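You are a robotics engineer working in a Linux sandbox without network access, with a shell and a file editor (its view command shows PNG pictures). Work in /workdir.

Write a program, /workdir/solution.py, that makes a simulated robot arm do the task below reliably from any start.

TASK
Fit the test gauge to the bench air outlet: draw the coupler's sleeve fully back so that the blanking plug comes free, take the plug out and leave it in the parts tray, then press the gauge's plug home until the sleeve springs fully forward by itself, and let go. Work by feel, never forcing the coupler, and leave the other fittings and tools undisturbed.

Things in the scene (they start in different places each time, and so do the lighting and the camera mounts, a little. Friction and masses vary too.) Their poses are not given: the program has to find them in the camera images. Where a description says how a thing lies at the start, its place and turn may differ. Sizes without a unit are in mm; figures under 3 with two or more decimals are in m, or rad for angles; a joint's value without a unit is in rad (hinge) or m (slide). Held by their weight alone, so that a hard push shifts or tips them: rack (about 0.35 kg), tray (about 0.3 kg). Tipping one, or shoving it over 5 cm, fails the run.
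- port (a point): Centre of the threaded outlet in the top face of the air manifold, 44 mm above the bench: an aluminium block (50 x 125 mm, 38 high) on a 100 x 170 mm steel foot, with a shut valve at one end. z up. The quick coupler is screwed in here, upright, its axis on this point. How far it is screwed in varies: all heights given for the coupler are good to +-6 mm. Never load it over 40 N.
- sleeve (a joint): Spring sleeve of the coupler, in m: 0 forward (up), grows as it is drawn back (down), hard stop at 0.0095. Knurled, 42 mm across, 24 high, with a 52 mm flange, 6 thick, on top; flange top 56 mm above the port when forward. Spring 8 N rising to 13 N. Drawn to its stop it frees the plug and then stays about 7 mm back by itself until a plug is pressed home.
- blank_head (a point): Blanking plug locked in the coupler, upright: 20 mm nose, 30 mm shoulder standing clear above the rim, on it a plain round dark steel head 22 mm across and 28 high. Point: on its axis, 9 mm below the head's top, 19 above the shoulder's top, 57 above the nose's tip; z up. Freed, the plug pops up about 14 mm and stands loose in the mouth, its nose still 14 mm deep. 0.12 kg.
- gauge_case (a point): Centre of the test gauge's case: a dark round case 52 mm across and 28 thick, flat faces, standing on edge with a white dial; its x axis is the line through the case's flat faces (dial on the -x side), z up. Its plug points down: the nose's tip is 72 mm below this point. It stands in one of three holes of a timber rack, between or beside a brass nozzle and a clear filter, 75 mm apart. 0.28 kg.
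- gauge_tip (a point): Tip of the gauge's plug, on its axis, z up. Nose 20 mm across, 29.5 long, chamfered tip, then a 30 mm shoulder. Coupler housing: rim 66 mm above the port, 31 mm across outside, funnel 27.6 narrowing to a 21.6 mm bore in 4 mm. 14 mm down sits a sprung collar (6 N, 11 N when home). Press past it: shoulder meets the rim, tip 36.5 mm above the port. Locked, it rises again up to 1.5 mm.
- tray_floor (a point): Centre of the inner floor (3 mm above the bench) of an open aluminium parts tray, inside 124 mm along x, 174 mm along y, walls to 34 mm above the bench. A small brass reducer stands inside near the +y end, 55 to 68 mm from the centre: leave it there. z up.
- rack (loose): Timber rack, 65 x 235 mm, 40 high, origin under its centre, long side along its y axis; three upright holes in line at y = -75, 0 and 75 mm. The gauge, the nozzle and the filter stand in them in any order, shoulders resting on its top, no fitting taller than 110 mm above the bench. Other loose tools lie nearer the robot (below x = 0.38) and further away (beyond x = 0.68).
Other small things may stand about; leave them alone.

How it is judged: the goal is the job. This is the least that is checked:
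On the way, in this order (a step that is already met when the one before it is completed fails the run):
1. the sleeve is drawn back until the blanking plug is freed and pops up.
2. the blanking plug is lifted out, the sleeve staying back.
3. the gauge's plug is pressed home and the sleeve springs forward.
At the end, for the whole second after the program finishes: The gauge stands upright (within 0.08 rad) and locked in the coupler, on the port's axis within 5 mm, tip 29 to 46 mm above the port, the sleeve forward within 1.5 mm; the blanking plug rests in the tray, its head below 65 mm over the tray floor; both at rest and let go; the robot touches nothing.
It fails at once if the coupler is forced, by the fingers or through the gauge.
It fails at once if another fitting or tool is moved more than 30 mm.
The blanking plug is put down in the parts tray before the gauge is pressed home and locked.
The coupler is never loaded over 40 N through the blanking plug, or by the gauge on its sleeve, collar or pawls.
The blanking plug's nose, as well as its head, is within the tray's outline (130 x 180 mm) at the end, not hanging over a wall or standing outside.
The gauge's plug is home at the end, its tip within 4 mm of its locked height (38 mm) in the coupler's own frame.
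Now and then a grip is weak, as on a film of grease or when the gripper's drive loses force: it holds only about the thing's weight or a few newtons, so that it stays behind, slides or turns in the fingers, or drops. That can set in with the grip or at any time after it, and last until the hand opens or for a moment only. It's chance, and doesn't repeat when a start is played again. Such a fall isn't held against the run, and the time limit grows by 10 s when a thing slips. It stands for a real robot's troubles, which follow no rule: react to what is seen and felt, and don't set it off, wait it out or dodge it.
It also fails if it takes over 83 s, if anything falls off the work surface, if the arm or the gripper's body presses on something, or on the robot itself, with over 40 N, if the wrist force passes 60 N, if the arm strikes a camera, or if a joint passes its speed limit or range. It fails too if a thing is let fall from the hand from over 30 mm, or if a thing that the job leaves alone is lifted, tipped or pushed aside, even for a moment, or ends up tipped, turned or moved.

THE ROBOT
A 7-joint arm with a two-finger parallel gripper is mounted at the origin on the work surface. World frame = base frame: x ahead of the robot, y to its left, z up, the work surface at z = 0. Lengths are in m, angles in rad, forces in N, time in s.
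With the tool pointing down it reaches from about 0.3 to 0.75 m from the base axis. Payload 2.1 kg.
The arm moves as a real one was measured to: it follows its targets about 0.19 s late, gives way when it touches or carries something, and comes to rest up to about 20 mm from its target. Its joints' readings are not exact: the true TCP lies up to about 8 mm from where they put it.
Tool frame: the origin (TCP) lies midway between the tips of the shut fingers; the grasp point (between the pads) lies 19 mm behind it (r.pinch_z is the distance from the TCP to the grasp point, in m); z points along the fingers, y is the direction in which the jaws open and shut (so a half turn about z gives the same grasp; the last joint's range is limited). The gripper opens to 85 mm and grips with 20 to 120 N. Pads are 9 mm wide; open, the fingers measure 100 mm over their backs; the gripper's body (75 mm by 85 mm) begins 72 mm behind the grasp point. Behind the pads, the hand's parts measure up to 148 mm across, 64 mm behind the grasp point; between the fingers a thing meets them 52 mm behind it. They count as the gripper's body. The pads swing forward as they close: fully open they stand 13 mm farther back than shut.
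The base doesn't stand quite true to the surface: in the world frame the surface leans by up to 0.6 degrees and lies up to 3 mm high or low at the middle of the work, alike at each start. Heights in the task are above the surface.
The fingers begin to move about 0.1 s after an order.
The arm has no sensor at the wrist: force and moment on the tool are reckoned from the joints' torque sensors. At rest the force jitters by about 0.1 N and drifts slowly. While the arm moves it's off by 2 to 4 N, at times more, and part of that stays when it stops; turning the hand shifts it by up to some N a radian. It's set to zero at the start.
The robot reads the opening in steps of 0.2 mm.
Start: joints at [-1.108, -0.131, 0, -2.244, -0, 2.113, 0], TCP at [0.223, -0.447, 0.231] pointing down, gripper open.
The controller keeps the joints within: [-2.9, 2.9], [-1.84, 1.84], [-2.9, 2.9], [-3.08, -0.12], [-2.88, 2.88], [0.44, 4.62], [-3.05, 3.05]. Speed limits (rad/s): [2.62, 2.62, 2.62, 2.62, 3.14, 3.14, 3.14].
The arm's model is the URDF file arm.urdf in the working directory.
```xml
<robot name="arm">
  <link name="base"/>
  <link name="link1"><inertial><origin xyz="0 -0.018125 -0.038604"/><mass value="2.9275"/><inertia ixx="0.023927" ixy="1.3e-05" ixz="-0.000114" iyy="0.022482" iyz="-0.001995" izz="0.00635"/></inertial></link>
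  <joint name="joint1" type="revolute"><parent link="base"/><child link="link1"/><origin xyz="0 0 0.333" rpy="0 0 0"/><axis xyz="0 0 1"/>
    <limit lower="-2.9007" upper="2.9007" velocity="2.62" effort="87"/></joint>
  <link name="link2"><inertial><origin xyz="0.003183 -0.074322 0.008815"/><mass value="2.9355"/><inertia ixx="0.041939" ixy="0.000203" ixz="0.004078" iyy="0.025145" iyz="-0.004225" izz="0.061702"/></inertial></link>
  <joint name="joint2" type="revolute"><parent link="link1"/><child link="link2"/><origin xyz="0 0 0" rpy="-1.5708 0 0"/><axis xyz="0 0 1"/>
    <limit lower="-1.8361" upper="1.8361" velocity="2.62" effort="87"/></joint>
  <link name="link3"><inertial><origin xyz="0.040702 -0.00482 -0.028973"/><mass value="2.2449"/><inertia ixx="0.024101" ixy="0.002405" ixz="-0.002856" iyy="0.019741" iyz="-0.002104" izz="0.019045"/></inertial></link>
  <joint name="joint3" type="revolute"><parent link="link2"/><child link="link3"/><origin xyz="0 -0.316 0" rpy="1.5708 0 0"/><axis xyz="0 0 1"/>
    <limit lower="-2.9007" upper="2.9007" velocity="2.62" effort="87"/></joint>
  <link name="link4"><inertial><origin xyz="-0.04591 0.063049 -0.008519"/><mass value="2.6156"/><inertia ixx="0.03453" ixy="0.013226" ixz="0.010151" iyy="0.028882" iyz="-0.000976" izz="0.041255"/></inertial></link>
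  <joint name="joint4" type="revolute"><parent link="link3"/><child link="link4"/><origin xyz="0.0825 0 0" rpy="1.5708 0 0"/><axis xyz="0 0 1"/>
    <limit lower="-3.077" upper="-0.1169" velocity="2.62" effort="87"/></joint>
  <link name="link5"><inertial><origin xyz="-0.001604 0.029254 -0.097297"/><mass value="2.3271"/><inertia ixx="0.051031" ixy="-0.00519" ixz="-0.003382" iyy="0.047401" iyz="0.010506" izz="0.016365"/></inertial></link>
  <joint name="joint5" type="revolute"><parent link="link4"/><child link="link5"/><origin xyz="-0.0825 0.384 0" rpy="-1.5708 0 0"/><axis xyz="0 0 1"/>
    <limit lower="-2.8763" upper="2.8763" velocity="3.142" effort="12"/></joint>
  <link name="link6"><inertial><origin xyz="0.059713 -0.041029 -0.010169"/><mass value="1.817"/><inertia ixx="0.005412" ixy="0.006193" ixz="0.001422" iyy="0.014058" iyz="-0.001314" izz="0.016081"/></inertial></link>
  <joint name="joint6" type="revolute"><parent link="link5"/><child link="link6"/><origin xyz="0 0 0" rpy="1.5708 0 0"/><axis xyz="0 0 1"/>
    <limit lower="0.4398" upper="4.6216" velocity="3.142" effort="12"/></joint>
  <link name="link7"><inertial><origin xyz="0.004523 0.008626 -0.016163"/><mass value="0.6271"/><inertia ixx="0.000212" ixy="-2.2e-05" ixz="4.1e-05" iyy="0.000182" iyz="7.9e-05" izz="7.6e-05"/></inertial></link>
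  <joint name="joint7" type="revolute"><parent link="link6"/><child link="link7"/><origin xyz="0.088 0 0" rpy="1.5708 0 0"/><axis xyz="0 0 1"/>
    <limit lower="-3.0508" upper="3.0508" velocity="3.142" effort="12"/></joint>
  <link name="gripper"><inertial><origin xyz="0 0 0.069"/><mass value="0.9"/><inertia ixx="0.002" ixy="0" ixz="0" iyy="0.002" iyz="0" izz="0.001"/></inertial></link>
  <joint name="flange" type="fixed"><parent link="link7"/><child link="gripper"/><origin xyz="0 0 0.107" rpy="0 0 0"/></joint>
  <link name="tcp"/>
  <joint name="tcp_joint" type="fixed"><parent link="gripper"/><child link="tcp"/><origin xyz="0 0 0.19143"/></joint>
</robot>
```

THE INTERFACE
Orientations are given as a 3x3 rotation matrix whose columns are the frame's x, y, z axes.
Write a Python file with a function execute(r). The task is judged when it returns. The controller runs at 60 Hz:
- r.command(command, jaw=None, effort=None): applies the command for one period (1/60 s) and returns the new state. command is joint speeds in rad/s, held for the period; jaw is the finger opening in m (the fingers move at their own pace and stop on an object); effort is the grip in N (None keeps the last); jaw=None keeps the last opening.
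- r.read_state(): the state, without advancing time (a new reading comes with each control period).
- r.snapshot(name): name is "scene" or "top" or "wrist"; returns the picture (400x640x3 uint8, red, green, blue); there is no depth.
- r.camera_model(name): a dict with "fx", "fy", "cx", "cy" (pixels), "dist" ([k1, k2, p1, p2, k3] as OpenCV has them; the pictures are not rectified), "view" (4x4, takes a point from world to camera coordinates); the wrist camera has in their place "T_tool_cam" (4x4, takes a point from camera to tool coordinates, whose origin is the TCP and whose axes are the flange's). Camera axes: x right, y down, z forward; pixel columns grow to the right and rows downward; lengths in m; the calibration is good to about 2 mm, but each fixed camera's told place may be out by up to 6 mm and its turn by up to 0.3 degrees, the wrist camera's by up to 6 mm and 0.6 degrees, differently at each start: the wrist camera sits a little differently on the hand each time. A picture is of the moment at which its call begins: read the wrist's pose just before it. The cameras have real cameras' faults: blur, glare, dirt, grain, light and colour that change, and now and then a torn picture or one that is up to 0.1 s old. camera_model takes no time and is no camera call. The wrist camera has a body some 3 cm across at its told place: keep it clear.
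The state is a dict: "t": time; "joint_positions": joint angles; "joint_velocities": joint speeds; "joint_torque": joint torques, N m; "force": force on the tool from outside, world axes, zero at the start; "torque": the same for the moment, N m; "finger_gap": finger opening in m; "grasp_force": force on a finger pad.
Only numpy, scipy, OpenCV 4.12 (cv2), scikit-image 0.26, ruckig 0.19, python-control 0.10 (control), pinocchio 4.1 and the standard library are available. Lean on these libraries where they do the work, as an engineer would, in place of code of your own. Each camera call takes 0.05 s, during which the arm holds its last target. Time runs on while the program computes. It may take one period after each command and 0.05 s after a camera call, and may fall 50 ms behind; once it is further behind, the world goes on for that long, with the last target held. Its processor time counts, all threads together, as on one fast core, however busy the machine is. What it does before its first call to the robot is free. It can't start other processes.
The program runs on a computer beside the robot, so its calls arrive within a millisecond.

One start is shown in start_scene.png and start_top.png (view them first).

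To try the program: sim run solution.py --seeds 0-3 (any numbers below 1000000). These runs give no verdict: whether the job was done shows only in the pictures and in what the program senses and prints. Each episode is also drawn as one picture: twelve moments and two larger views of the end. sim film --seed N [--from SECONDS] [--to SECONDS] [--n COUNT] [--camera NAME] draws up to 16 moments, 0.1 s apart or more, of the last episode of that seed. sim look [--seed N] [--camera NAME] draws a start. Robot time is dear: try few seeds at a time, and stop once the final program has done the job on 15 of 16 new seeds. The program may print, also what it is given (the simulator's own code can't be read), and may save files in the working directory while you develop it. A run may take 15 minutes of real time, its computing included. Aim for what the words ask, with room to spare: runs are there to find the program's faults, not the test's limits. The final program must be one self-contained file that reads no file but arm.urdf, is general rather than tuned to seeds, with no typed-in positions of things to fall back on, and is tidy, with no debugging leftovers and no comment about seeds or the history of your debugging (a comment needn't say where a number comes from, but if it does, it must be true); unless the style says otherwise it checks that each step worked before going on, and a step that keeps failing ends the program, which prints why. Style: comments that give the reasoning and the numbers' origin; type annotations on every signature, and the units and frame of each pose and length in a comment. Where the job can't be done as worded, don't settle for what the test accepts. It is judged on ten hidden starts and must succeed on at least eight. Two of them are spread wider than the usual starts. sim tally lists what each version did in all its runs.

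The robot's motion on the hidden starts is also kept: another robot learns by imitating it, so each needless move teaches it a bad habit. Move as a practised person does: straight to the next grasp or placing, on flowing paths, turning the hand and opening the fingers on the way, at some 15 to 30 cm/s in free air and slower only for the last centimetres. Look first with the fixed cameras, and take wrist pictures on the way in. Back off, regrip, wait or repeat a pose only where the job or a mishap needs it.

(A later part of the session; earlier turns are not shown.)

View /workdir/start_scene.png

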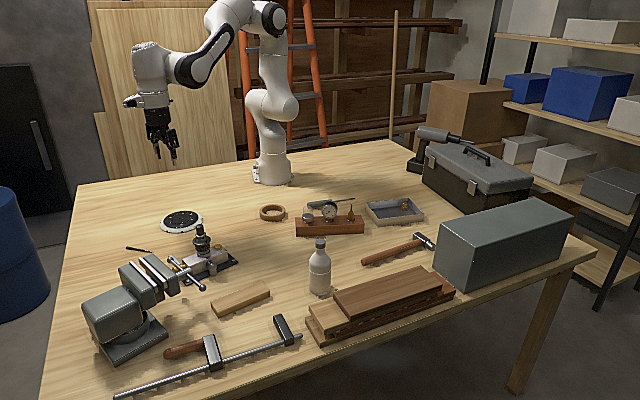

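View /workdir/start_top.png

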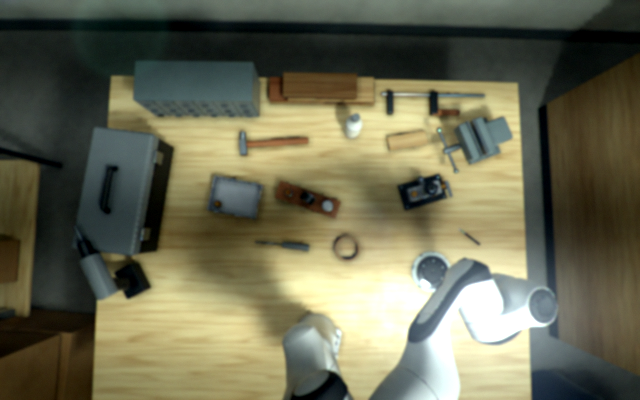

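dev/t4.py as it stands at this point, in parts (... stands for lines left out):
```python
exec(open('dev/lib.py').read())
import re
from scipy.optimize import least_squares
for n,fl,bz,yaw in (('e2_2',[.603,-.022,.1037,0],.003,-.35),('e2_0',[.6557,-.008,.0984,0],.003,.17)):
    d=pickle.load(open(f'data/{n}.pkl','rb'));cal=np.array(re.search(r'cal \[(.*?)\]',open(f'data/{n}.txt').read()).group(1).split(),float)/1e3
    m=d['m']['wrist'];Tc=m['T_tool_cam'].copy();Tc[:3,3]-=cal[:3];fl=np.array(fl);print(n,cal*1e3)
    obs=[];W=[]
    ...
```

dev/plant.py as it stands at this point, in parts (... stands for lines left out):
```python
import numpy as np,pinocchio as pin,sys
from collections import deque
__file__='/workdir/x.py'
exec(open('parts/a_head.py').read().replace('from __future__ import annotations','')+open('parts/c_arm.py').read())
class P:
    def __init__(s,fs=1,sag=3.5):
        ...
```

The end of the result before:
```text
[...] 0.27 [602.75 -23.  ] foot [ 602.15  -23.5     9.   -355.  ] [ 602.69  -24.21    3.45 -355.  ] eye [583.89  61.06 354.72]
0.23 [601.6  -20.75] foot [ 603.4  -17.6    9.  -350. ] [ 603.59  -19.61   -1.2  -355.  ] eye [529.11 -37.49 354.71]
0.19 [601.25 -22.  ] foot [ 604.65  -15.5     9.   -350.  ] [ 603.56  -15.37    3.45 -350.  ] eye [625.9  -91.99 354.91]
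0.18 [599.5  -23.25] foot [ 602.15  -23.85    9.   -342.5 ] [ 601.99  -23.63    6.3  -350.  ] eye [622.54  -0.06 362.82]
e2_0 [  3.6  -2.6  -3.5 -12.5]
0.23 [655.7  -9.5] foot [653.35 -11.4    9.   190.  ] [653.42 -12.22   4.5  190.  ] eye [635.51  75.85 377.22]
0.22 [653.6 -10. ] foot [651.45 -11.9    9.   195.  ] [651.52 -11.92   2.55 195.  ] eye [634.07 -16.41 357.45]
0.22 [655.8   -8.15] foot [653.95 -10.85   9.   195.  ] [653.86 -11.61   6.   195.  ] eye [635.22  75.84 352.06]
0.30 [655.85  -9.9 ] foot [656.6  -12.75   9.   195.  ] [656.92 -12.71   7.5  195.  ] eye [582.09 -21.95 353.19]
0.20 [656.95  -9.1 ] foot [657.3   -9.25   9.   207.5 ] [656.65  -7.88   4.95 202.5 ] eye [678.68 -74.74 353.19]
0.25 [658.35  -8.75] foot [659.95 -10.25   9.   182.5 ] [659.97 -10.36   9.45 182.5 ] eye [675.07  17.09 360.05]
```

```bash
cd /workdir; cat > dev/t5.py <<'E'
exec(open('dev/lib.py').read())
import re
from scipy.optimize import minimize
D=[pickle.load(open(f,'rb')) for f in sorted(glob.glob('data/g_*'))]
for ex in (0,.0012,.0018):
    O=[]
    for d in D:
        v=View(d['wrist'][0],d['wrist_m'],np.linalg.inv(d['wrist_m']['T_tool_cam']));O.append(fit_outline(v,pad_outline(d['state']['finger_gap']+ex),np.zeros(4),0.01,0.01)[1])
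    print(ex,np.mean(O,0)*1e3,np.std(O,0)*1e3)
VS=[]
for n,fl in (('a_0',[.656,-.009,.0984]),('a_1',[.5444,-.4357,.1013]),('a_2',[.6025,-.022,.1037]),('a_3',[.5095,-.418,.1071]),('a_8',[.52,-.3,.1007]),('e2_2',[.6025,-.022,.1037]),('e2_0',[.656,-.009,.0984])):
    d=pickle.load(open(f'data/{n}.pkl','rb'));m=d['m']['wrist'];Tc=m['T_tool_cam'].copy()
    Tc[:3,3]-=fit_outline(View(d['pics'][7][3],m,np.linalg.inv(Tc)),pad_outline(.0855+.0016),np.zeros(4),.01,.01)[1][:3]
    for _,st,T,im in d['pics'][9:]:
        if st['finger_gap']>.08 and np.hypot(*(T[:2,3]-fl[:2]))<.02: VS.append([View(im,m,np.linalg.inv(T@Tc)),np.r_[fl,0],n])
def co(b,p):
    p=p/1e3
    return np.vstack([arc(p[0],0,b+np.radians(np.r_[-140:-70:12j,70:140:12j]),True),arc(p[0],p[1],b+np.radians(np.r_[-70:70:16j]),True),arc(p[2],p[3],b+np.radians(np.r_[-80:80:16j]),False),arc(p[4],.02,b+np.radians(np.r_[-125:-90:6j,90:125:6j]),False),arc(p[5],p[6],b+np.radians(np.r_[120:240:12j]),True),arc(p[7],p[6],b+np.radians(np.r_[-100:-40:6j,40:100:6j]),True)])
B=lambda v,f:np.arctan2(*(v.eye-f[:3])[1::-1])
p=np.array([25,-4,15.5,2,15,10.5,46,10.5])
for it in range(3):
    for x in VS: x[1]=fit_outline(x[0],co(B(*x[:2]),p),x[1],.005,0,False)[1]
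    r=minimize(lambda p:-np.mean([outline_scores(v,co(B(v,f),p),f,.001)[0] for v,f,_ in VS]),p,method='Powell',options=dict(xtol=.05,ftol=1e-3));p=r.x;print(p,r.fun)
for v,f,n in VS:
    o=co(B(v,f),p);L=lattice(np.arange(-.04,.04,.002),np.arange(-.04,.04,.002),[0],[0]);s=outline_scores(v,o[::2],f+L,.002);far=np.hypot(L[:,0],L[:,1])>.006
    print(n,f[:2]*1e3,outline_scores(v,o,f,.001),'coarse %.2f %.2f'%(s[~far].max(),s[far].max()))
E
python dev/t5.py
cat > dev/t6.py <<'E'
exec(open('dev/lib.py').read())
D=[pickle.load(open(f,'rb')) for f in sorted(glob.glob('data/g_*'))]
truth=[1,1,2,2,2,0,2,0,1,2,2,2, 0,0,2,0,1,1,2,2,0,2,2,0]
for s,d in enumerate(D):
    top,scene=[View(np.median(d[n],0),d[n+'_m'],d[n+'_m']['view']) for n in('top','scene')]
    lay=survey(top,scene);H=np.array(sorted(lay.holes,key=lambda h:h[1]))
    band=lattice(np.linspace(-.012,.012,5),np.linspace(-.018,.018,7),[.022])
    t=np.log(np.percentile(top.colours(placed(band,H))[...,0],30,axis=1)+15)
    A=np.linspace(0,6.28,12,endpoint=False);dial=np.c_[np.full(12,.014),.013*np.sin(A),.013*np.cos(A)]
    A=np.linspace(-1.3,1.3,12);bd=np.c_[np.full(12,-.002),.026*np.sin(A),.026*np.cos(A)]
    sh=lattice([0],np.arange(-.018,.0181,.003),np.arange(-.012,.0121,.003),[-.4,0,.4]);c=[]
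    for h in H:
        a=np.log(scene.colours(placed(dial,h+sh))+10)[...,2];b=np.log(scene.colours(placed(bd,h+sh))+10)[...,0];c.append((np.percentile(a,30,axis=1)-np.percentile(b,70,axis=1)).max())
    c=np.array(c);tt=t.mean()-t;z=tt+c;k=truth[s];mg=lambda z:z[k]-np.delete(z,k).max()
    print(s,k,tt,c,'%.2f %.2f %.2f'%(mg(tt),mg(c),mg(z)),lay.spot[:2],'brass ok' if np.dot(lay.spot[:2]-box_candidates(top,scene,TRAY)[0][1][:2],[0,1])<0 else 'BAD')
E
python dev/t6.py
```

```text
0 [ 1.15 -0.74 -3.48 -4.79] [2.28 2.13 2.52 4.94]
0.0012 [ 2.17 -1.04 -1.23 -3.23] [2.35 2.15 2.58 5.33]
0.0018 [ 2.7  -1.17 -0.08 -3.02] [2.36 2.19 2.55 5.35]
[24.38 -1.27 14.92  1.91 14.74  9.87 45.97 10.46] -0.34109527
[24.38 -1.89 14.97  2.   14.73  9.75 46.05 10.47] -0.34125796
[24.38 -2.12 15.05  2.07 14.73  9.68 46.12 10.49] -0.34112233
a_0 [654.35  -9.65] [0.3] coarse 0.32 0.17
a_0 [654.5   -9.25] [0.31] coarse 0.32 0.14
a_0 [654.75  -8.7 ] [0.32] coarse 0.32 0.16
a_0 [654.75  -7.75] [0.33] coarse 0.33 0.16
a_0 [654.9   -6.75] [0.34] coarse 0.34 0.16
a_1 [ 542.8 -435.1] [0.37] coarse 0.37 0.20
a_1 [ 543.15 -434.7 ] [0.37] coarse 0.36 0.18
a_1 [ 543.4 -434.6] [0.4] coarse 0.38 0.17
a_1 [ 543.4 -434.1] [0.41] coarse 0.39 0.19
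a_1 [ 543.15 -433.05] [0.43] coarse 0.40 0.20
a_2 [602.25 -22.85] [0.27] coarse 0.29 0.16
a_2 [602.4 -22.5] [0.29] coarse 0.29 0.15
a_2 [602.25 -21.85] [0.29] coarse 0.29 0.15
a_2 [602.25 -21.7 ] [0.3] coarse 0.30 0.17
a_2 [602.25 -21.4 ] [0.3] coarse 0.29 0.15
a_3 [ 508.5 -419. ] [0.36] coarse 0.39 0.18
a_3 [ 508.6 -418.4] [0.39] coarse 0.40 0.16
a_3 [ 509. -418.] [0.39] coarse 0.40 0.16
a_3 [ 509.25 -417.9 ] [0.4] coarse 0.41 0.16
a_3 [ 509.6  -417.65] [0.41] coarse 0.42 0.17
a_3 [ 509.75 -417.4 ] [0.42] coarse 0.42 0.18
a_8 [ 517.4 -299.5] [0.34] coarse 0.36 0.23
a_8 [ 517.85 -299.35] [0.34] coarse 0.35 0.22
a_8 [ 517.9  -298.75] [0.36] coarse 0.37 0.24
a_8 [ 517.85 -298.5 ] [0.39] coarse 0.38 0.25
e2_2 [602.5  -22.15] [0.33] coarse 0.33 0.19
e2_2 [602.55 -21.5 ] [0.36] coarse 0.36 0.20
e2_2 [601.6  -22.25] [0.29] coarse 0.32 0.17
e2_2 [601.85 -22.5 ] [0.21] coarse 0.24 0.14
e2_0 [654.7   -9.15] [0.31] coarse 0.32 0.15
e2_0 [655.   -8.5] [0.33] coarse 0.32 0.14
e2_0 [656.6  -9.7] [0.34] coarse 0.37 0.21
e2_0 [656.5   -9.25] [0.27] coarse 0.26 0.14
0 1 [-0.33  0.57 -0.24] [-0.31 -0.06 -0.29] 0.81 0.23 1.04 [0.52 0.4 ] brass ok
1 1 [-0.22  0.64 -0.41] [-0.39  0.26 -0.18] 0.86 0.44 1.50 [0.5  0.18] brass ok
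2 2 [-0.7  -0.16  0.85] [-0.41 -0.43 -0.13] 1.01 0.28 1.31 [ 0.5  -0.28] brass ok
3 2 [-0.07 -0.42  0.48] [-0.45 -0.41  0.81] 0.55 1.22 1.81 [0.41 0.35] brass ok
4 2 [-0.4  -0.34  0.73] [-0.44 -0.45 -0.1 ] 1.07 0.34 1.42 [ 0.55 -0.42] brass ok
5 0 [ 0.72 -0.3  -0.42] [ 0.19 -0.41 -0.43] 1.02 0.60 1.61 [0.5  0.08] brass ok
6 2 [-0.71 -0.47  1.18] [-0.05 -0.36 -0.02] 1.65 0.03 1.91 [ 0.55 -0.01] brass ok
7 0 [ 0.76 -0.35 -0.41] [ 0.94 -0.43 -0.43] 1.11 1.37 2.47 [0.62 0.33] brass ok
8 1 [-0.11  0.06  0.06] [-0.19  0.65  0.34] -0.00 0.31 0.31 [0.5  0.07] brass ok
9 2 [-0.17 -0.29  0.46] [-0.52 -0.53  0.25] 0.63 0.77 1.40 [0.58 0.34] brass ok
10 2 [-0.35 -0.37  0.72] [-0.32 -0.33 -0.08] 1.07 0.23 1.30 [0.51 0.26] brass ok
11 2 [-0.21 -0.04  0.25] [-0.47 -0.41  0.01] 0.29 0.42 0.71 [ 0.54 -0.01] brass ok
12 0 [ 0.43  0.04 -0.47] [ 0.59 -0.27 -0.16] 0.39 0.76 1.26 [0.4  0.28] brass ok
13 0 [ 0.49 -0.18 -0.3 ] [ 0.18 -0.41 -0.36] 0.67 0.55 1.26 [0.55 0.28] brass ok
14 2 [-0.38 -0.6   0.98] [-0.38 -0.34  1.24] 1.36 1.58 2.98 [0.54 0.26] brass ok
15 0 [ 0.64 -0.44 -0.21] [ 0.98 -0.31 -0.38] 0.85 1.29 2.21 [ 0.51 -0.1 ] brass ok
16 1 [-0.37  0.73 -0.36] [-0.41  0.3  -0.33] 1.09 0.63 1.72 [0.43 0.19] brass ok
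17 1 [-0.13  0.71 -0.58] [-0.14 -0.08  0.04] 0.84 -0.12 0.90 [0.56 0.  ] brass ok
18 2 [-0.35 -0.29  0.64] [-0.42 -0.38  0.14] 0.94 0.52 1.45 [0.62 0.02] brass ok
19 2 [-0.61 -0.26  0.87] [-0.1  -0.44  0.64] 1.13 0.74 2.20 [0.6  0.38] brass ok
20 0 [ 0.83 -0.28 -0.55] [ 0.36 -0.42 -0.28] 1.12 0.64 1.89 [ 0.51 -0.14] brass ok
21 2 [-0.29 -0.38  0.67] [-0.22 -0.14  0.24] 0.97 0.38 1.43 [0.6  0.02] brass ok
22 2 [-0.17 -0.23  0.4 ] [-0.45 -0.34  0.77] 0.58 1.10 1.74 [ 0.47 -0.21] brass ok
23 0 [ 0.99 -0.53 -0.46] [ 1.31 -0.34 -0.14] 1.45 1.46 2.91 [0.53 0.09] brass ok
```

```bash
cd /workdir; python - <<'E'
s=open('parts/b_vis.py').read()
a=s.index("    # The case's band is darker"); b=s.index("    # The reducer is")
s=s[:a]+'''    # From above the case is darker in red than timber, brass or the filter; from the side it is a pale disc in
    # a dark band, looked for over shifts that cover the scene camera's error.
    holes = [np.r_[placed([0, y, CASE_HEIGHT], rack)[0, 0], rack[3]] for y in (-0.075, 0.0, 0.075)]
    crown = lattice(np.linspace(-0.012, 0.012, 5), np.linspace(-0.018, 0.018, 7), [0.022])
    dial = [[0.014, 0.013 * np.sin(a), 0.013 * np.cos(a)] for a in np.arange(12) * np.pi / 6]
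    band = [[0.0, 0.026 * np.sin(a), 0.026 * np.cos(a)] for a in np.linspace(-1.3, 1.3, 12)]
    shifts = lattice([0.0], np.linspace(-0.018, 0.018, 13), np.linspace(-0.012, 0.012, 9), [-0.4, 0.0, 0.4])

    def level(view: View, points: Array, at: Array, channel: int, percentile: float) -> Array:
        return np.log(np.percentile(view.colours(placed(points, at))[..., channel], percentile, axis=1) + 12)

    holes.sort(key=lambda hole: level(top, crown, hole, 0, 30)[0]
               - np.max(level(scene, dial, hole + shifts, 2, 30) - level(scene, band, hole + shifts, 0, 70)))

'''+s[b:]
s=s.replace("[holes[k] for k in np.argsort(red)]","holes")
a=s.index("def outline_scores"); b=s.index("@dataclass\nclass Layout")
s=s[:a]+'''def outline_scores(view: View, outline: Array, places: Array, reach: float) -> Array:
    """Mean contrast across the outline at each place, between points `reach` m to either side of it."""
    edge, to_light = outline[:, 0], outline[:, 1]
    colours = view.colours(placed(np.vstack([edge + reach * to_light, edge - reach * to_light]), places))
    light, dark = np.split(colours @ np.float32([0.7, 0.3, 0.0]), 2, axis=1)  # timber is brightest in red
    # One scale for all points: a ratio point by point would draw blurred edges towards their dark side.
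    contrast = (light - dark) / (light.mean() + dark.mean() + 1)
    return np.mean(contrast / np.sqrt(np.abs(contrast) + 0.05), axis=1)  # the root keeps glints from ruling


def fit_outline(view: View, outline: Array, guess: Array, spread: float, turn: float = 0.0,
                free_z: bool = False) -> tuple[float, Array]:
    """Best (score, place) within about `spread` m sideways and `turn` rad of a guess, coarse to fine."""
    offsets = np.arange(-spread, spread + 1e-6, 0.0025)
    places = guess + lattice(offsets, offsets, [0.0], np.arange(-turn, turn + 1e-6, 0.15))
    best = places[outline_scores(view, outline[::2], places, 0.002).argmax()]
    # Per mm sideways, 3 mm in depth or 0.05 rad of turn move the outline about as much.
    moves = lattice([-1.0, 0, 1], [-1, 0, 1], [-3, 0, 3] if free_z else [0], [-50, 0, 50] if turn or free_z else [0])
    # A change of depth slides along the line of sight, where it alters only the apparent size.
    moves[:, :2] += moves[:, 2:3] * (best[:2] - view.eye[:2]) / (best[2] - view.eye[2])
    for step in (0.001, 0.001, 0.0005, 0.0005, 0.00025, 0.00015):
        places = best + step * moves
        scores = outline_scores(view, outline, places, 0.001)
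        best = places[scores.argmax()]
    return float(scores.max()), best


def pad_outline(gap: float) -> Array:
    """Edges of the fully open pads against the bench, in the tool frame; `gap` is the opening read (m)."""
    tip, half = -0.013, 0.0045  # the 9 mm pads stand 13 mm back
    inner = gap / 2 + 0.0006    # in the pictures they stand a little wider than they read
    return np.vstack([edge for s in (-1, 1) for edge in (
        line([half, s * inner, tip - 0.002], [half, s * inner, tip - 0.030], [0, -s, 0], 14),
        line([-half, s * (inner + 0.001), tip], [-half, s * (inner + 0.005), tip], [-1, 0, 0], 8),
        line([-half + 0.001, s * inner, tip], [half - 0.001, s * inner, tip], [0, -s, 0], 8))])


# Rounded edges catch the light, so dark parts look up to 1.5 mm smaller in radius than they are. The sizes in
# the next two outlines are the apparent ones, taken from wrist pictures.

def fit_coupler(view: View, guess: Array, spread: float) -> tuple[float, Array]:
    """(score, place) of the centre of the flange's top, at the guess's height, with the plug locked."""
    bearing = np.arctan2(view.eye[1] - guess[1], view.eye[0] - guess[0])
    outline = np.vstack([
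        arc(0.0245, 0.0, bearing + np.radians(np.r_[-140:-70:12j, 70:140:12j]), True),    # flange, sides
        arc(0.0245, -0.002, bearing + np.radians(np.r_[-70:70:16j]), True),               # flange, near edge
        arc(0.0150, 0.002, bearing + np.radians(np.r_[-80:80:16j]), False),               # bright housing on it
        arc(0.0148, 0.020, bearing + np.radians(np.r_[-125:-90:6j, 90:125:6j]), False),   # plug's shoulder
        arc(0.0100, 0.046, bearing + np.radians(np.r_[40:100:6j, 120:240:12j, 260:320:6j]), True)])  # its head
    return fit_outline(view, outline, guess, spread)


def case_outline(view: View, place: Array) -> Array:
    """The dark band round the gauge's case, about its centre, as the view would show it at `place`."""
    radius, half = 0.025, 0.013
    eye = pin.rpy.rpyToMatrix(0.0, 0.0, -place[3]) @ (view.eye - place[:3])
    middle, spread = np.arctan2(eye[1], eye[2]), np.arccos(radius / np.hypot(eye[1], eye[2]))
    angles = middle + np.linspace(-0.85, 0.85, 16) * spread
    rim = radius * np.c_[np.zeros(16), np.sin(angles), np.cos(angles)]
    edges = [np.stack([rim + [s * half, 0, 0], np.tile([s, 0, 0], (16, 1))], 1) for s in (-1, 1)]
    for angle in (middle - spread, middle + spread):  # where the line of sight grazes the band
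        outward = np.array([0, np.sin(angle), np.cos(angle)])
        edges.append(line(radius * outward - [0.011, 0, 0], radius * outward + [0.011, 0, 0], outward, 12))
    return np.vstack(edges)


def fit_case(view: View, guess: Array, spread: float) -> tuple[float, Array]:
    """(score, place) of the upright case's centre, at the guess's height; a wide search also turns widely."""
    return fit_outline(view, case_outline(view, guess), guess, spread, 0.75 if spread > 0.015 else 0.15)


def case_on_axis(view: View, guess: Array, below: float, above: float) -> tuple[float, float]:
    """(score, height in m) of the case's centre, known to lie on the upright line through the guess."""
    sideways = np.array([np.cos(guess[3]), np.sin(guess[3]), 0.0, 0.0])
    steps = lattice([-0.002, 0.0, 0.002], np.arange(-below, above, 0.001))
    places = guess + steps[:, :1] * sideways + steps[:, 1:] * [0, 0, 1, 0]
    scores = outline_scores(view, case_outline(view, guess), places, 0.0015)
    return float(scores.max()), float(places[scores.argmax(), 2])


'''+s[b:]
open('parts/b_vis.py','w').write(s)

s=open('parts/c_arm.py').read()
s=s.replace('''        self.plan.target_position, self.plan.max_velocity = list(goal), list(speed)
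        self.done = False
''','''        self.plan.control_interface = ruckig.ControlInterface.Position
        self.plan.target_position, self.plan.max_velocity = list(goal), list(speed)
        self.plan.target_velocity = [0.0] * len(goal)
        self.done = False

    def drift(self, velocity: Sequence[float]) -> None:
        """Move at `velocity`, with no goal; to be called each period."""
        self.plan.control_interface = ruckig.ControlInterface.Velocity
        self.plan.target_velocity = list(velocity)
        self.done = False
''')
s=s.replace('''        self.model = pin.buildModelFromUrdf(str(Path(__file__).with_name("arm.urdf"))
                                            if Path(__file__).with_name("arm.urdf").exists() else "arm.urdf")''','''        self.model = pin.buildModelFromUrdf("arm.urdf")''')
a=s.index("TRIM_GAIN = "); b=s.index("def pose_error")
consts=s[a:b]; pe=s[b:]; s=s[:a].rstrip()+"\n"
s=s.replace("\n\ndef hand_rotation","# Feedback on what that model misses; the delay makes higher gains ring.\n"+consts+pe+"\n\ndef hand_rotation")
s=s.replace("PUSH_RATE = 28.0  # N/s\n","PUSH_RATE = 28.0                                             # N/s, fastest rise of a pressing force\n")
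s=s.replace("np.clip(self.push, -14.0, 28.0))","np.clip(self.push, -9.0, 27.0))  # far below the coupler's 40 N, whatever is read")
s=s.replace('''        self.heights.append(self.tcp[2])
''','''        self.heights.append(self.tcp[2])
        if self.gap < self.least_gap:
            self.least_gap, self.payload = 0.0, 0.0
            raise Slipped
''').replace('''        self.jaw: float |''','''        self.least_gap = 0.0         # m; fingers closing past this have lost what they held
        self.jaw: float |''')
s=s.replace('''    def run(self, until''','''    def descend(self, expected: float, lowest: float, speed: float = 0.2) -> bool:
        """Lower the TCP until it touches (True) or is at `lowest`, slowing as it nears `expected` (m, world)."""
        self.pressing, self.stiff[2] = False, 1.0
        self.tare = float(self.force[2])
        readings = deque([self.tare] * 20, 20)
        while self.tcp[2] > lowest and self.error[2] > -0.015:
            above = self.height.plan.current_position[0] - expected
            self.height.drift([-np.clip(2.8 * above, 0.025, speed)])
            self.tick()
            # The reading's offset changes with the motion, so it is zeroed on the way, up to the last 8 mm.
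            if above > 0.008:
                readings.append(self.state["force"][2])
                self.tare = float(np.median(readings))
            if self.load > (4.0 if above < 0.02 else 7.0):
                break
        self.height.hold([self.tcp[2]])
        return bool(self.tcp[2] > lowest)

    def press_to_stop(self, force: float, lowest: float, timeout: float) -> bool:
        """Press down until the hand stands still under `force` N; False if it sinks to `lowest` (m) first."""
        self.push = max(self.push, self.load)
        heights: deque[float] = deque(maxlen=9)
        for _ in range(round(timeout / DT)):
            self.press(force + 2)
            heights.append(self.tcp[2])
            if self.tcp[2] < lowest:
                break
            if self.load > force and len(heights) == 9 and np.ptp(heights) < 0.0004:
                return True
        return False

    def ease_off(self) -> None:
        """Take the pressing or pulling force away before moving on, so that the arm doesn't spring."""
        while abs(self.push) > 1.0:
            self.push -= np.clip(self.push, -3 * PUSH_RATE * DT, 3 * PUSH_RATE * DT)
            self.tick()
        self.push, self.pressing = 0.0, False

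    def run(self, until''')
s=s.replace('''        if not self.pressing:
            self.push -= np.clip(self.push, -3 * PUSH_RATE * DT, 3 * PUSH_RATE * DT)
''','')
s=s.replace('''        self.pressing, self.stiff[2] = False, 1.0
        self.height.aim''','''        self.pressing, self.push, self.stiff[2] = False, 0.0, 1.0
        self.height.aim''')
s=s.replace('''    def go_level(''','''    @property
    def arrived(self) -> bool:
        """Whether both profiles have ended and the TCP is within 1.2 mm of them sideways, 2 mm in height."""
        return self.level.done and self.height.done and self.to_go < 0.0012 and abs(self.error[2]) < 0.002

    def go_level(''')
open('parts/c_arm.py','w').write(s)
s=open('parts/a_head.py').read()
s=s.replace("from pathlib import Path\n","")+'''
class Slipped(Exception):
    """The fingers have closed on nothing while they should be holding something."""

'''
open('parts/a_head.py','w').write(s)
E
cat > parts/d_task.py <<'E'


# ------------------------------------------------------------------------------------------------- the job

TRIES = 3
SEEN = 0.17            # least outline score of a real sighting: true ones give 0.2 to 0.45, empty holes 0.1
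# The pads pass the 31 mm housing with 4 mm to spare and still have 6.5 mm of the 52 mm flange to stand on.
SLEEVE_GAP = 0.039
SLEEVE_PAD_BACK = 0.0017   # m that the fingertips stand behind the TCP at that opening
PRESS_FORCE = 18.0     # N: past the sleeve's 13 and the collar's 11 even if misread by 4, and under half of 40
# Above the flange, the freed plug has its tip at -4 mm, its shoulder's top at 34 and its head's top at 62.
PLUG_TIP, PLUG_GRASP = -0.004, 0.039
PLUG_WEIGHT, GAUGE_WEIGHT = 1.2, 2.75  # N
CARRY_HEIGHT = 0.205   # m, of the TCP: a plug's tip then clears the rim and the fittings by 30 mm or more


class Job:
    """The steps of the task, and what has been learnt about the scene so far (all in the world frame)."""

    def __init__(self, robot: Any) -> None:
        self.robot, self.arm = robot, Arm(robot)
        self.lens = robot.camera_model("wrist")
        self.mount = np.array(self.lens["T_tool_cam"])  # camera to tool, 4x4
        self.top = self.fixed_view("top")
        self.layout = survey(self.top, self.fixed_view("scene"))
        self.calibrate_wrist()
        self.flange = self.layout.flange  # place, sharpened by sight and then by touch
        self.bench = 0.0                  # m, height of the bench, later felt through the tray's floor
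        self.hang = 0.0                   # m from the TCP down to the tip of what is held

    def say(self, text: str) -> None:
        """Print a line of progress."""
        print(f"{self.arm.state['t']:5.1f} s  {text}")

    # ---- seeing

    def fixed_view(self, name: str) -> View:
        """A fixed camera's view of the world; the median of three pictures drops a torn one."""
        model = self.robot.camera_model(name)
        first, second, third = (self.robot.snapshot(name) for _ in range(3))
        median = np.maximum(np.minimum(first, second), np.minimum(np.maximum(first, second), third))
        return View(median, model, model["view"])

    def wrist_view(self) -> View:
        """The wrist camera's view of the world, taken without stopping."""
        self.arm.read(self.robot.read_state())
        picture = self.robot.snapshot("wrist")
        self.arm.skip(3)  # a picture takes three periods
        return View(picture, self.lens, np.linalg.inv(self.arm.pose @ self.mount))

    def calibrate_wrist(self) -> None:
        """Shift the camera's told place so that the pads appear where they are: it may be 6 mm out."""
        fits = [fit_outline(View(self.robot.snapshot("wrist"), self.lens, np.linalg.inv(self.mount)),
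                            pad_outline(self.arm.gap), np.zeros(4), 0.01, free_z=True) for _ in range(3)]
        if max(score for score, _ in fits) < SEEN:
            raise StepFailed("the wrist camera doesn't show the fingers")
        self.mount[:3, 3] -= np.median([place[:3] for _, place in fits], axis=0)
        self.say(f"cal {np.median([place[:3] for _, place in fits], axis=0)*1e3}")  #DEV

    def home_in(self, fit: Callable[[View, Array, float], tuple[float, Array]], guess: Array, yaw: float,
                lowest: float, turn_to_it: bool) -> list[tuple[Array, Array]]:
        """Fly over a thing and sink towards TCP height `lowest` (m), steering by wrist pictures.

        Returns the last three (place, camera position) sightings, or none if the thing isn't there.
        """
        arm = self.arm
        arm.go_level(guess[:2], yaw)
        arm.run(lambda: arm.to_go < 0.06, 8.0)
        arm.go_height(lowest, 0.07)
        arm.run(lambda: arm.to_go < 0.01, 2.0)
        sightings: list[tuple[Array, Array]] = []
        steady = misses = 0
        for _ in range(16):
            view = self.wrist_view()
            score, place = fit(view, guess, 0.01 if steady else 0.025)
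            self.say(f"see {score:.2f} {place*1e3} tcp {arm.tcp*1e3}")  #DEV
            if score < SEEN:
                steady, misses = 0, misses + 1
                if misses >= 2 + 2 * len(sightings):
                    break
            else:
                # A torn or stale picture shows as a jump, and the count of agreeing sightings starts again.
                steady = steady + 1 if np.linalg.norm(place[:2] - guess[:2]) < 0.003 else 1
                sightings.append((place, view.eye))
                guess = place
                arm.go_level(place[:2], yaw + wrap_half_turn(place[3] - np.pi / 2 - yaw) if turn_to_it else yaw)
                if steady >= 3 and arm.tcp[2] < lowest + 0.025:
                    return sightings[-3:]
            arm.wait(0.13)
        return []

    def case_height(self, xy: Array, expected: float) -> float | None:
        """Height (m) of the case's centre, which is over `xy` and square to the jaws; None if not seen."""
        guess = np.r_[xy, expected, self.arm.goal[2] + np.pi / 2]
        for _ in range(TRIES):
            score, height = case_on_axis(self.wrist_view(), guess, 0.035, 0.035)
            self.say(f"case {score:.2f} {(height-expected)*1e3:.1f}")  #DEV
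            if score > SEEN:
                return height
            self.arm.wait(0.1)
        return None

    # ---- handling

    def open_to(self, gap: float) -> None:
        """Let go, and wait until the pads are clear."""
        arm = self.arm
        clear = min(arm.gap + 0.008, gap - 0.002)
        arm.least_gap, arm.payload, arm.jaw = 0.0, 0.0, gap
        arm.run(lambda: arm.gap > clear, 1.0)

    def grip(self, width: float, effort: float) -> bool:
        """Close gently on something `width` m across; True if that is what the fingers then hold."""
        arm = self.arm
        arm.jaw, arm.effort = width + 0.010, effort
        arm.run(lambda: arm.arrived, 1.5)
        arm.stiff[:] = 0  # the thing may centre the hand, rather than the hand drag the thing
        for _ in range(TRIES):
            while arm.jaw > width - 0.016:
                arm.jaw -= 0.08 * DT
                arm.tick()
            arm.jaw = 0.0
            arm.run(lambda: arm.state["grasp_force"] > 0.8 * effort, 0.3)
            self.say(f"grip {arm.gap*1e3:.1f} {arm.state['grasp_force']:.1f} tcp {arm.tcp*1e3} togo {arm.to_go*1e3:.1f}")  #DEV
            if abs(arm.gap + 0.002 - width) > 0.004:  # squeezed pads read about 2 mm less
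                break
            if arm.state["grasp_force"] > 0.6 * effort:
                arm.least_gap = width - 0.010
                return True
            self.say("the grip is weak: taking it again")
            self.open_to(width + 0.010)
        self.open_to(width + 0.020)
        arm.stiff[:] = 1
        return False

    def lift(self, weight: float, clear: float) -> bool:
        """Draw the held thing straight up by `clear` m and go on rising; False if it is stuck."""
        arm = self.arm
        start, arm.tare, arm.payload = arm.tcp[2], float(arm.force[2]) - weight, weight
        arm.go_height(CARRY_HEIGHT, 0.09)
        arm.run(lambda: arm.tcp[2] > start + clear or arm.load < -9.0, 3.0)
        arm.stiff[:] = 1
        if arm.tcp[2] < start + clear:
            arm.go_height(start)
            arm.wait(0.4)
            self.open_to(arm.gap + 0.020)
            return False
        arm.go_height(CARRY_HEIGHT)
        return True

    def rise(self, z: float, clear: float) -> None:
        """Start up to TCP height `z` and return on passing `clear` (m), from where the hand may travel."""
        self.arm.stiff[:] = 1
        self.arm.go_height(z, 0.25)
        self.arm.run(lambda: self.arm.tcp[2] > clear, 3.0)

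    def gauge_yaw(self, place: Array) -> float:
        """Of the two yaws that put the jaws across the case's faces, the nearer one that joint 7 allows."""
        present = self.arm.goal[2]
        yaw = present + wrap_half_turn(place[3] - np.pi / 2 - present)
        # Joint 7 is the bearing less the yaw; of its 3.05 rad, 0.55 are kept for the gauge's own turn.
        joint = max(np.arctan2(at[1], at[0]) for at in (place, self.flange, self.layout.spot)) - yaw
        return yaw + np.pi if joint > 2.5 else yaw

    # ---- the steps

    def draw_sleeve(self) -> None:
        """Stand the fingertips on the flange, either side of the plug, and press the sleeve to its stop."""
        arm = self.arm
        yaw = self.gauge_yaw(self.layout.holes[0])  # turned for the gauge now, the hand needn't turn later
        for _ in range(TRIES):
            sightings = self.home_in(fit_coupler, self.flange, yaw, self.flange[2] + 0.055, False)
            if sightings:
                arm.go_level(np.median([place[:2] for place, _ in sightings], axis=0))
                arm.jaw = SLEEVE_GAP
                # The flange's height is good to 6 mm and the TCP's to 8.
                touched = arm.descend(FLANGE_HEIGHT + 0.002, FLANGE_HEIGHT - 0.025, 0.1)
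                top = arm.tcp[2]
                stopped = touched and top < FLANGE_HEIGHT + 0.015 and arm.press_to_stop(PRESS_FORCE, top - 0.015, 3.0)
                stop = arm.tcp[2]
                arm.ease_off()
                # A sleeve that is already back has 2.5 mm left to go; the rim or the shoulder has none.
                if stopped and top - stop > 0.0015:
                    # With the height known by touch, each line of sight gives the place anew.
                    z = stop + SLEEVE_PAD_BACK + SLEEVE_TRAVEL
                    points = [eye + (place[:3] - eye) * (z - eye[2]) / (place[2] - eye[2]) for place, eye in sightings]
                    self.flange = np.r_[np.median(points, axis=0), 0.0]
                    self.say(f"sleeve drawn back {1e3 * (top - stop):.1f} mm to its stop")
                    self.say(f"flange {self.flange*1e3}")  #DEV
                    return
            self.say("the sleeve wasn't reached: looking again")
            self.rise(0.22, 0.17)
            arm.jaw = 0.085
            arm.run(lambda: arm.height.done, 2.0)
        raise StepFailed("the sleeve could not be drawn back")

    def take_plug(self) -> bool:
        """Slide the fingers up to the freed plug's head and lift it out; False if it is still locked."""
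        arm = self.arm
        arm.go_height(self.flange[2] + PLUG_GRASP, 0.12)
        arm.run(lambda: arm.tcp[2] > self.flange[2], 2.0)
        arm.go_level(self.flange[:2])
        arm.run(lambda: arm.height.done, 3.0)
        if not self.grip(0.022, 50.0):
            raise Slipped
        self.hang = arm.tcp[2] - (self.flange[2] + PLUG_TIP)
        # The nose is 14 mm deep; by 32 mm a plug that stays behind has also left the pads.
        return self.lift(PLUG_WEIGHT, 0.032)

    def put_plug_in_tray(self) -> None:
        """Carry the plug to the tray, set it on the floor by feel, and let go."""
        arm, spot = self.arm, self.layout.spot
        arm.go_level(spot[:2])
        arm.run(lambda: arm.to_go < 0.05, 8.0)
        expected = self.bench + spot[2] + self.hang
        # A plug that slid in the fingers touches up to 23 mm early; a wall would be met 31 mm early.
        if not arm.descend(expected + 0.002, expected - 0.015) or arm.tcp[2] > expected + 0.028:
            raise StepFailed("the tray's floor isn't where it was seen")
        felt = arm.tcp[2] - self.hang - spot[2]
        if abs(felt) < 0.008:
            self.bench = felt
        self.say(f"felt {felt*1e3:.1f} grasp {arm.state['grasp_force']:.1f}")  #DEV
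        self.open_to(0.045)
        self.say("blanking plug left in the tray")
        self.rise(0.175, 0.095)  # the plug stands 69 mm high

    def clear_coupler(self) -> None:
        """Free the blanking plug and move it to the tray."""
        self.draw_sleeve()
        for _ in range(TRIES):
            try:
                if self.take_plug():
                    return self.put_plug_in_tray()
                self.say("the plug is still locked")
                self.rise(0.22, 0.2)
                self.arm.jaw = 0.085
                self.draw_sleeve()
            except Slipped:
                self.say("the plug slipped")
                if np.linalg.norm(self.arm.tcp[:2] - self.flange[:2]) > 0.01:
                    raise StepFailed("dropped")
                self.arm.go_level(self.flange[:2])
                self.open_to(0.045)
        raise StepFailed("the blanking plug could not be taken out")

    def take_gauge(self) -> None:
        """Grip the case across its flat faces and lift it out of the rack."""
        arm = self.arm
        arm.jaw = 0.07
        for hole in self.layout.holes:
            guess = hole + [0.0, 0.0, self.bench, 0.0]
            sightings = self.home_in(fit_case, guess, self.gauge_yaw(guess), guess[2] + 0.015, True)
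            if sightings:
                break
            self.rise(0.175, 0.15)
        else:
            raise Slipped
        case = np.median([place for place, _ in sightings], axis=0)
        self.layout.holes = [np.r_[case[:2], CASE_HEIGHT, case[3]]]
        arm.go_level(case[:2])
        arm.jaw = 0.048
        arm.go_height(case[2] - self.robot.pinch_z, 0.1)
        arm.run(lambda: arm.height.done, 2.0)
        if not self.grip(0.028, 80.0):
            raise Slipped
        self.hang = arm.tcp[2] - (case[2] - CASE_TO_TIP)
        if not self.lift(GAUGE_WEIGHT, NOSE):
            raise Slipped
        arm.run(lambda: arm.tcp[2] > 0.15, 2.0)  # the tip is above the neighbours by the time it reaches them

    def tip_depth(self) -> float:
        """How far (m) the held gauge's tip is below the coupler's rim."""
        return float(self.flange[2] + RIM - (self.arm.tcp[2] - self.hang))

    def check_hang(self) -> float:
        """Look whether the gauge has slid in the fingers, and allow for it; returns the slide (m, downward)."""
        expected = self.arm.tcp[2] - self.hang + CASE_TO_TIP
        height = self.case_height(self.arm.tcp[:2], expected)
        slide = 0.0 if height is None or abs(expected - height) < 0.007 else expected - height  # else, noise
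        self.hang += slide
        return slide

    def regrip_in_coupler(self) -> None:
        """Take the gauge anew at its centre while it stands in the coupler's mouth."""
        arm = self.arm
        self.say("taking the gauge anew")
        self.open_to(0.042)
        arm.stiff[:] = 1
        self.hang = CASE_TO_TIP - self.robot.pinch_z
        arm.go_level(self.flange[:2])
        arm.go_height(self.flange[2] + RIM - 0.014 + self.hang, 0.08)  # it rests on the collar, 14 mm down
        arm.run(lambda: arm.height.done, 2.0)
        if not self.grip(0.028, 80.0):
            raise Slipped
        arm.tare = float(arm.force[2])

    def enter_coupler(self) -> None:
        """Bring the gauge's nose into the bore, down to the collar."""
        arm = self.arm
        arm.go_level(self.flange[:2])
        arm.run(lambda: arm.to_go < 0.008, 8.0)
        slid = self.check_hang()
        # The funnel forgives 4 mm. A miss is likeliest along the tool's x, in which the gauge can swing.
        for dx, dy in ((0, 0), (5, 0), (-5, 0), (0, 4), (0, -4), (10, 0), (-10, 0), (15, 0), (-15, 0)):
            arm.go_level(placed([dx * 1e-3, dy * 1e-3, 0.0], np.r_[self.flange[:3], arm.goal[2]])[0, 0, :2])
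            arm.run(lambda: arm.to_go < 0.003, 1.0)
            rim = self.flange[2] + RIM + self.hang  # TCP height at which the tip is level with the rim
            arm.descend(rim - 0.003, rim - 0.020, 0.1)
            self.say(f"contact depth {self.tip_depth()*1e3:.1f} togo {arm.to_go*1e3:.1f} {arm.force}")  #DEV
            arm.stiff[:] = 0  # from here the funnel and the bore steer
            if self.tip_depth() < 0.008:
                arm.press_to_stop(9.0, rim - 0.012, 1.0)
                slid += self.check_hang()  # a weak grip yields on the rim, which feels like going in
            if self.tip_depth() >= 0.008:
                if abs(slid) > 0.007:
                    arm.ease_off()
                    self.regrip_in_coupler()
                return
            self.say("the nose met the rim: trying beside it")
            arm.ease_off()
            self.rise(self.flange[2] + RIM + self.hang + 0.012, self.flange[2] + RIM + self.hang + 0.008)
        raise StepFailed("the gauge's plug doesn't go into the coupler")

    def press_home(self) -> None:
        """Press the plug past the collar until its shoulder meets the rim, then tug to prove the lock."""
        arm = self.arm
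        for _ in range(TRIES):
            # Sinking 9 mm past home, more than the heights can be out, means that the fingers are sliding.
            arm.press_to_stop(PRESS_FORCE, arm.tcp[2] + self.tip_depth() - NOSE - 0.009, 3.0)
            bottom = arm.tcp[2]
            self.say(f"home depth {self.tip_depth()*1e3:.1f} {(arm.tcp[:2]-self.flange[:2])*1e3} {arm.force}")  #DEV
            # Locked, it rises 1.5 mm and then holds; unlocked, the collar pushes it up by 15.
            for _ in range(round(1.5 / DT)):
                if arm.load < -4.0 or arm.tcp[2] > bottom + 0.007:
                    break
                arm.press(-6.0)
            self.say(f"tug {arm.load:.1f} {(arm.tcp[2]-bottom)*1e3:.1f}")  #DEV
            held = arm.load < -4.0 and arm.tcp[2] < bottom + 0.007 and self.tip_depth() > NOSE - 0.010
            arm.ease_off()
            if held:
                return
            # Either it isn't locked or the grip gave way: its height tells which, now that nothing presses.
            self.open_to(0.042)
            arm.wait(0.2)
            locked = self.flange[2] + RIM - NOSE + 0.0015 + CASE_TO_TIP
            height = self.case_height(self.flange[:2], locked + 0.007)
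            if height is not None and height < locked + 0.007:
                return
            self.regrip_in_coupler()
        raise StepFailed("the coupler doesn't lock the gauge")

    def fit_gauge(self) -> None:
        """Move the gauge from the rack into the coupler, and withdraw."""
        arm = self.arm
        for _ in range(TRIES):
            try:
                self.take_gauge()
                self.enter_coupler()
                self.press_home()
                break
            except Slipped:
                self.say("the gauge slipped")
                if np.linalg.norm(self.arm.tcp[:2] - self.layout.holes[0][:2]) > 0.02:
                    raise StepFailed("dropped")
                self.open_to(0.07)
                self.rise(0.16, 0.15)
        else:
            raise StepFailed("the gauge could not be taken")
        self.open_to(0.055)
        self.rise(self.flange[2] + 0.105, self.flange[2] + 0.1)  # 25 mm above the case
        arm.run(lambda: arm.height.done, 1.0)
        self.case_height(self.flange[:2], self.flange[2] + RIM - NOSE + 0.0015 + CASE_TO_TIP)  #DEV
        self.say("gauge locked in the coupler")


def wrap_half_turn(angle: float) -> float:
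    """The angle (rad) brought within a quarter turn of zero by half turns, which leave a grasp the same."""
    return (angle + np.pi / 2) % np.pi - np.pi / 2


def execute(r: Any) -> None:
    """Do the task; a step that keeps failing ends it with the reason."""
    try:
        job = Job(r)
        job.clear_coupler()
        job.fit_gauge()
    except StepFailed as reason:
        print(f"Stopped: {reason}")
E
sed -i 's/cat parts\/\*.py > solution.py; cat solution.py dev\/tail.py/cat parts\/*.py | grep -v "#DEV" > solution.py; cat parts\/*.py dev\/tail.py $EXTRA/' go.sh
./go.sh b 8 5; python dev/pl.py b_5
```

View /workdir/o1.png

```text
seed 8: ran (24.14 s, 0.36 s of it while the program computed)
  peaks (forces smoothed over 0.04 s; joint_speed as a share of its limit): {'wrist_N': 18.41, 'joint_speed': 0.28}
  printed:
      0.0 s  cal [ 3.   0.9 -1.2]
      2.3 s  see 0.34 [ 517.5 -299.5  100.     0. ] tcp [ 515.5 -300.3  227.5]
      2.5 s  see 0.33 [ 518.2 -299.3  100.     0. ] tcp [ 525.5 -295.5  215.4]
      2.6 s  see 0.36 [ 517.9 -298.8  100.     0. ] tcp [ 520.2 -297.3  202.3]
      2.8 s  see 0.38 [ 517.8 -298.4  100.     0. ] tcp [ 518.4 -297.9  188.9]
      3.0 s  see 0.38 [ 518.  -298.3  100.     0. ] tcp [ 518.  -297.7  176.5]
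      5.7 s  sleeve drawn back 9.8 mm to its stop
      5.7 s  flange [ 517.8 -298.3  100.7    0. ]
      6.8 s  grip 19.2 50.3 tcp [ 518.5 -299.3  138.5] togo 1.2
     10.5 s  felt 2.7 grasp 52.6
     10.7 s  blanking plug left in the tray
     12.7 s  see 0.36 [ 403.8  362.7   85.2 -138. ] tcp [418.  356.  169.1]
     12.9 s  see 0.36 [ 403.8  363.    85.2 -138. ] tcp [415.7 365.9 157.7]
     13.1 s  see 0.37 [ 403.4  363.5   85.2 -138. ] tcp [413.  364.5 145.1]
     13.2 s  see 0.41 [ 403.2  363.6   85.2 -133. ] tcp [409.7 362.8 132. ]
     13.4 s  see 0.43 [ 403.2  363.8   85.2 -133. ] tcp [406.4 363.  119.1]
     14.4 s  grip 26.3 80.5 tcp [403.2 364.8  66.3] togo 1.2
     18.2 s  case 0.58 2.0
     19.9 s  contact depth 16.8 togo 0.8 [-2.9  4.1  1.4]
     21.1 s  home depth 32.2 [-0.  -0.1] [-2.2  2.4 16.3]
     21.6 s  tug -4.7 2.4
     22.7 s  case 0.42 3.0
     22.7 s  gauge locked in the coupler
seed 8 drawn, picture: /workdir/pics/film_34_8.png
seed 5: ran (25.72 s, 0.17 s of it while the program computed)
  peaks (forces smoothed over 0.04 s; joint_speed as a share of its limit): {'wrist_N': 19.76, 'joint_speed': 0.42}
  printed:
      0.0 s  cal [-2.8 -2.7  3. ]
      4.2 s  see 0.37 [610.9 374.1 100.    0. ] tcp [599.9 376.  228.1]
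      4.4 s  see 0.39 [610.4 374.5 100.    0. ] tcp [605.6 385.5 215.6]
      4.6 s  see 0.40 [610.  375.1 100.    0. ] tcp [608.1 378.2 201.8]
      4.7 s  see 0.40 [609.9 375.1 100.    0. ] tcp [609.2 375.1 188.5]
      4.9 s  see 0.41 [609.9 376.9 100.    0. ] tcp [609.9 375.1 176.3]
      7.3 s  sleeve drawn back 10.2 mm to its stop
      7.3 s  flange [609.6 377.5 109.    0. ]
      8.3 s  grip 19.2 50.4 tcp [610.7 377.7 148. ] togo 1.2
     11.9 s  felt 2.6 grasp 50.4
     12.1 s  blanking plug left in the tray
     14.5 s  see 0.41 [ 508.6 -332.    85.1   -4.5] tcp [ 510.5 -320.7  171.9]
     14.6 s  see 0.44 [ 508.4 -331.7   85.1   -4.5] tcp [ 510.5 -331.3  159.1]
     14.8 s  see 0.45 [ 508.6 -331.5   85.1   -4.5] tcp [ 509.7 -330.9  145.9]
     15.0 s  see 0.47 [ 508.6 -331.2   85.1   -4.5] tcp [ 509.2 -330.6  133.3]
     15.2 s  see 0.48 [ 508.6 -331.1   85.1    3. ] tcp [ 509.  -330.6  120.6]
     16.2 s  grip 26.1 80.6 tcp [ 509.4 -331.7   66.5] togo 0.9
     20.1 s  case 0.55 -2.0
     21.5 s  contact depth 13.5 togo 0.7 [2.8 0.3 2.1]
     22.7 s  home depth 28.9 [-0.2  0.3] [ 0.3  0.6 15.8]
     23.3 s  tug -4.2 2.5
     24.3 s  case 0.49 1.0
     24.3 s  gauge locked in the coupler
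seed 5 drawn, picture: /workdir/pics/film_35_5.png
```

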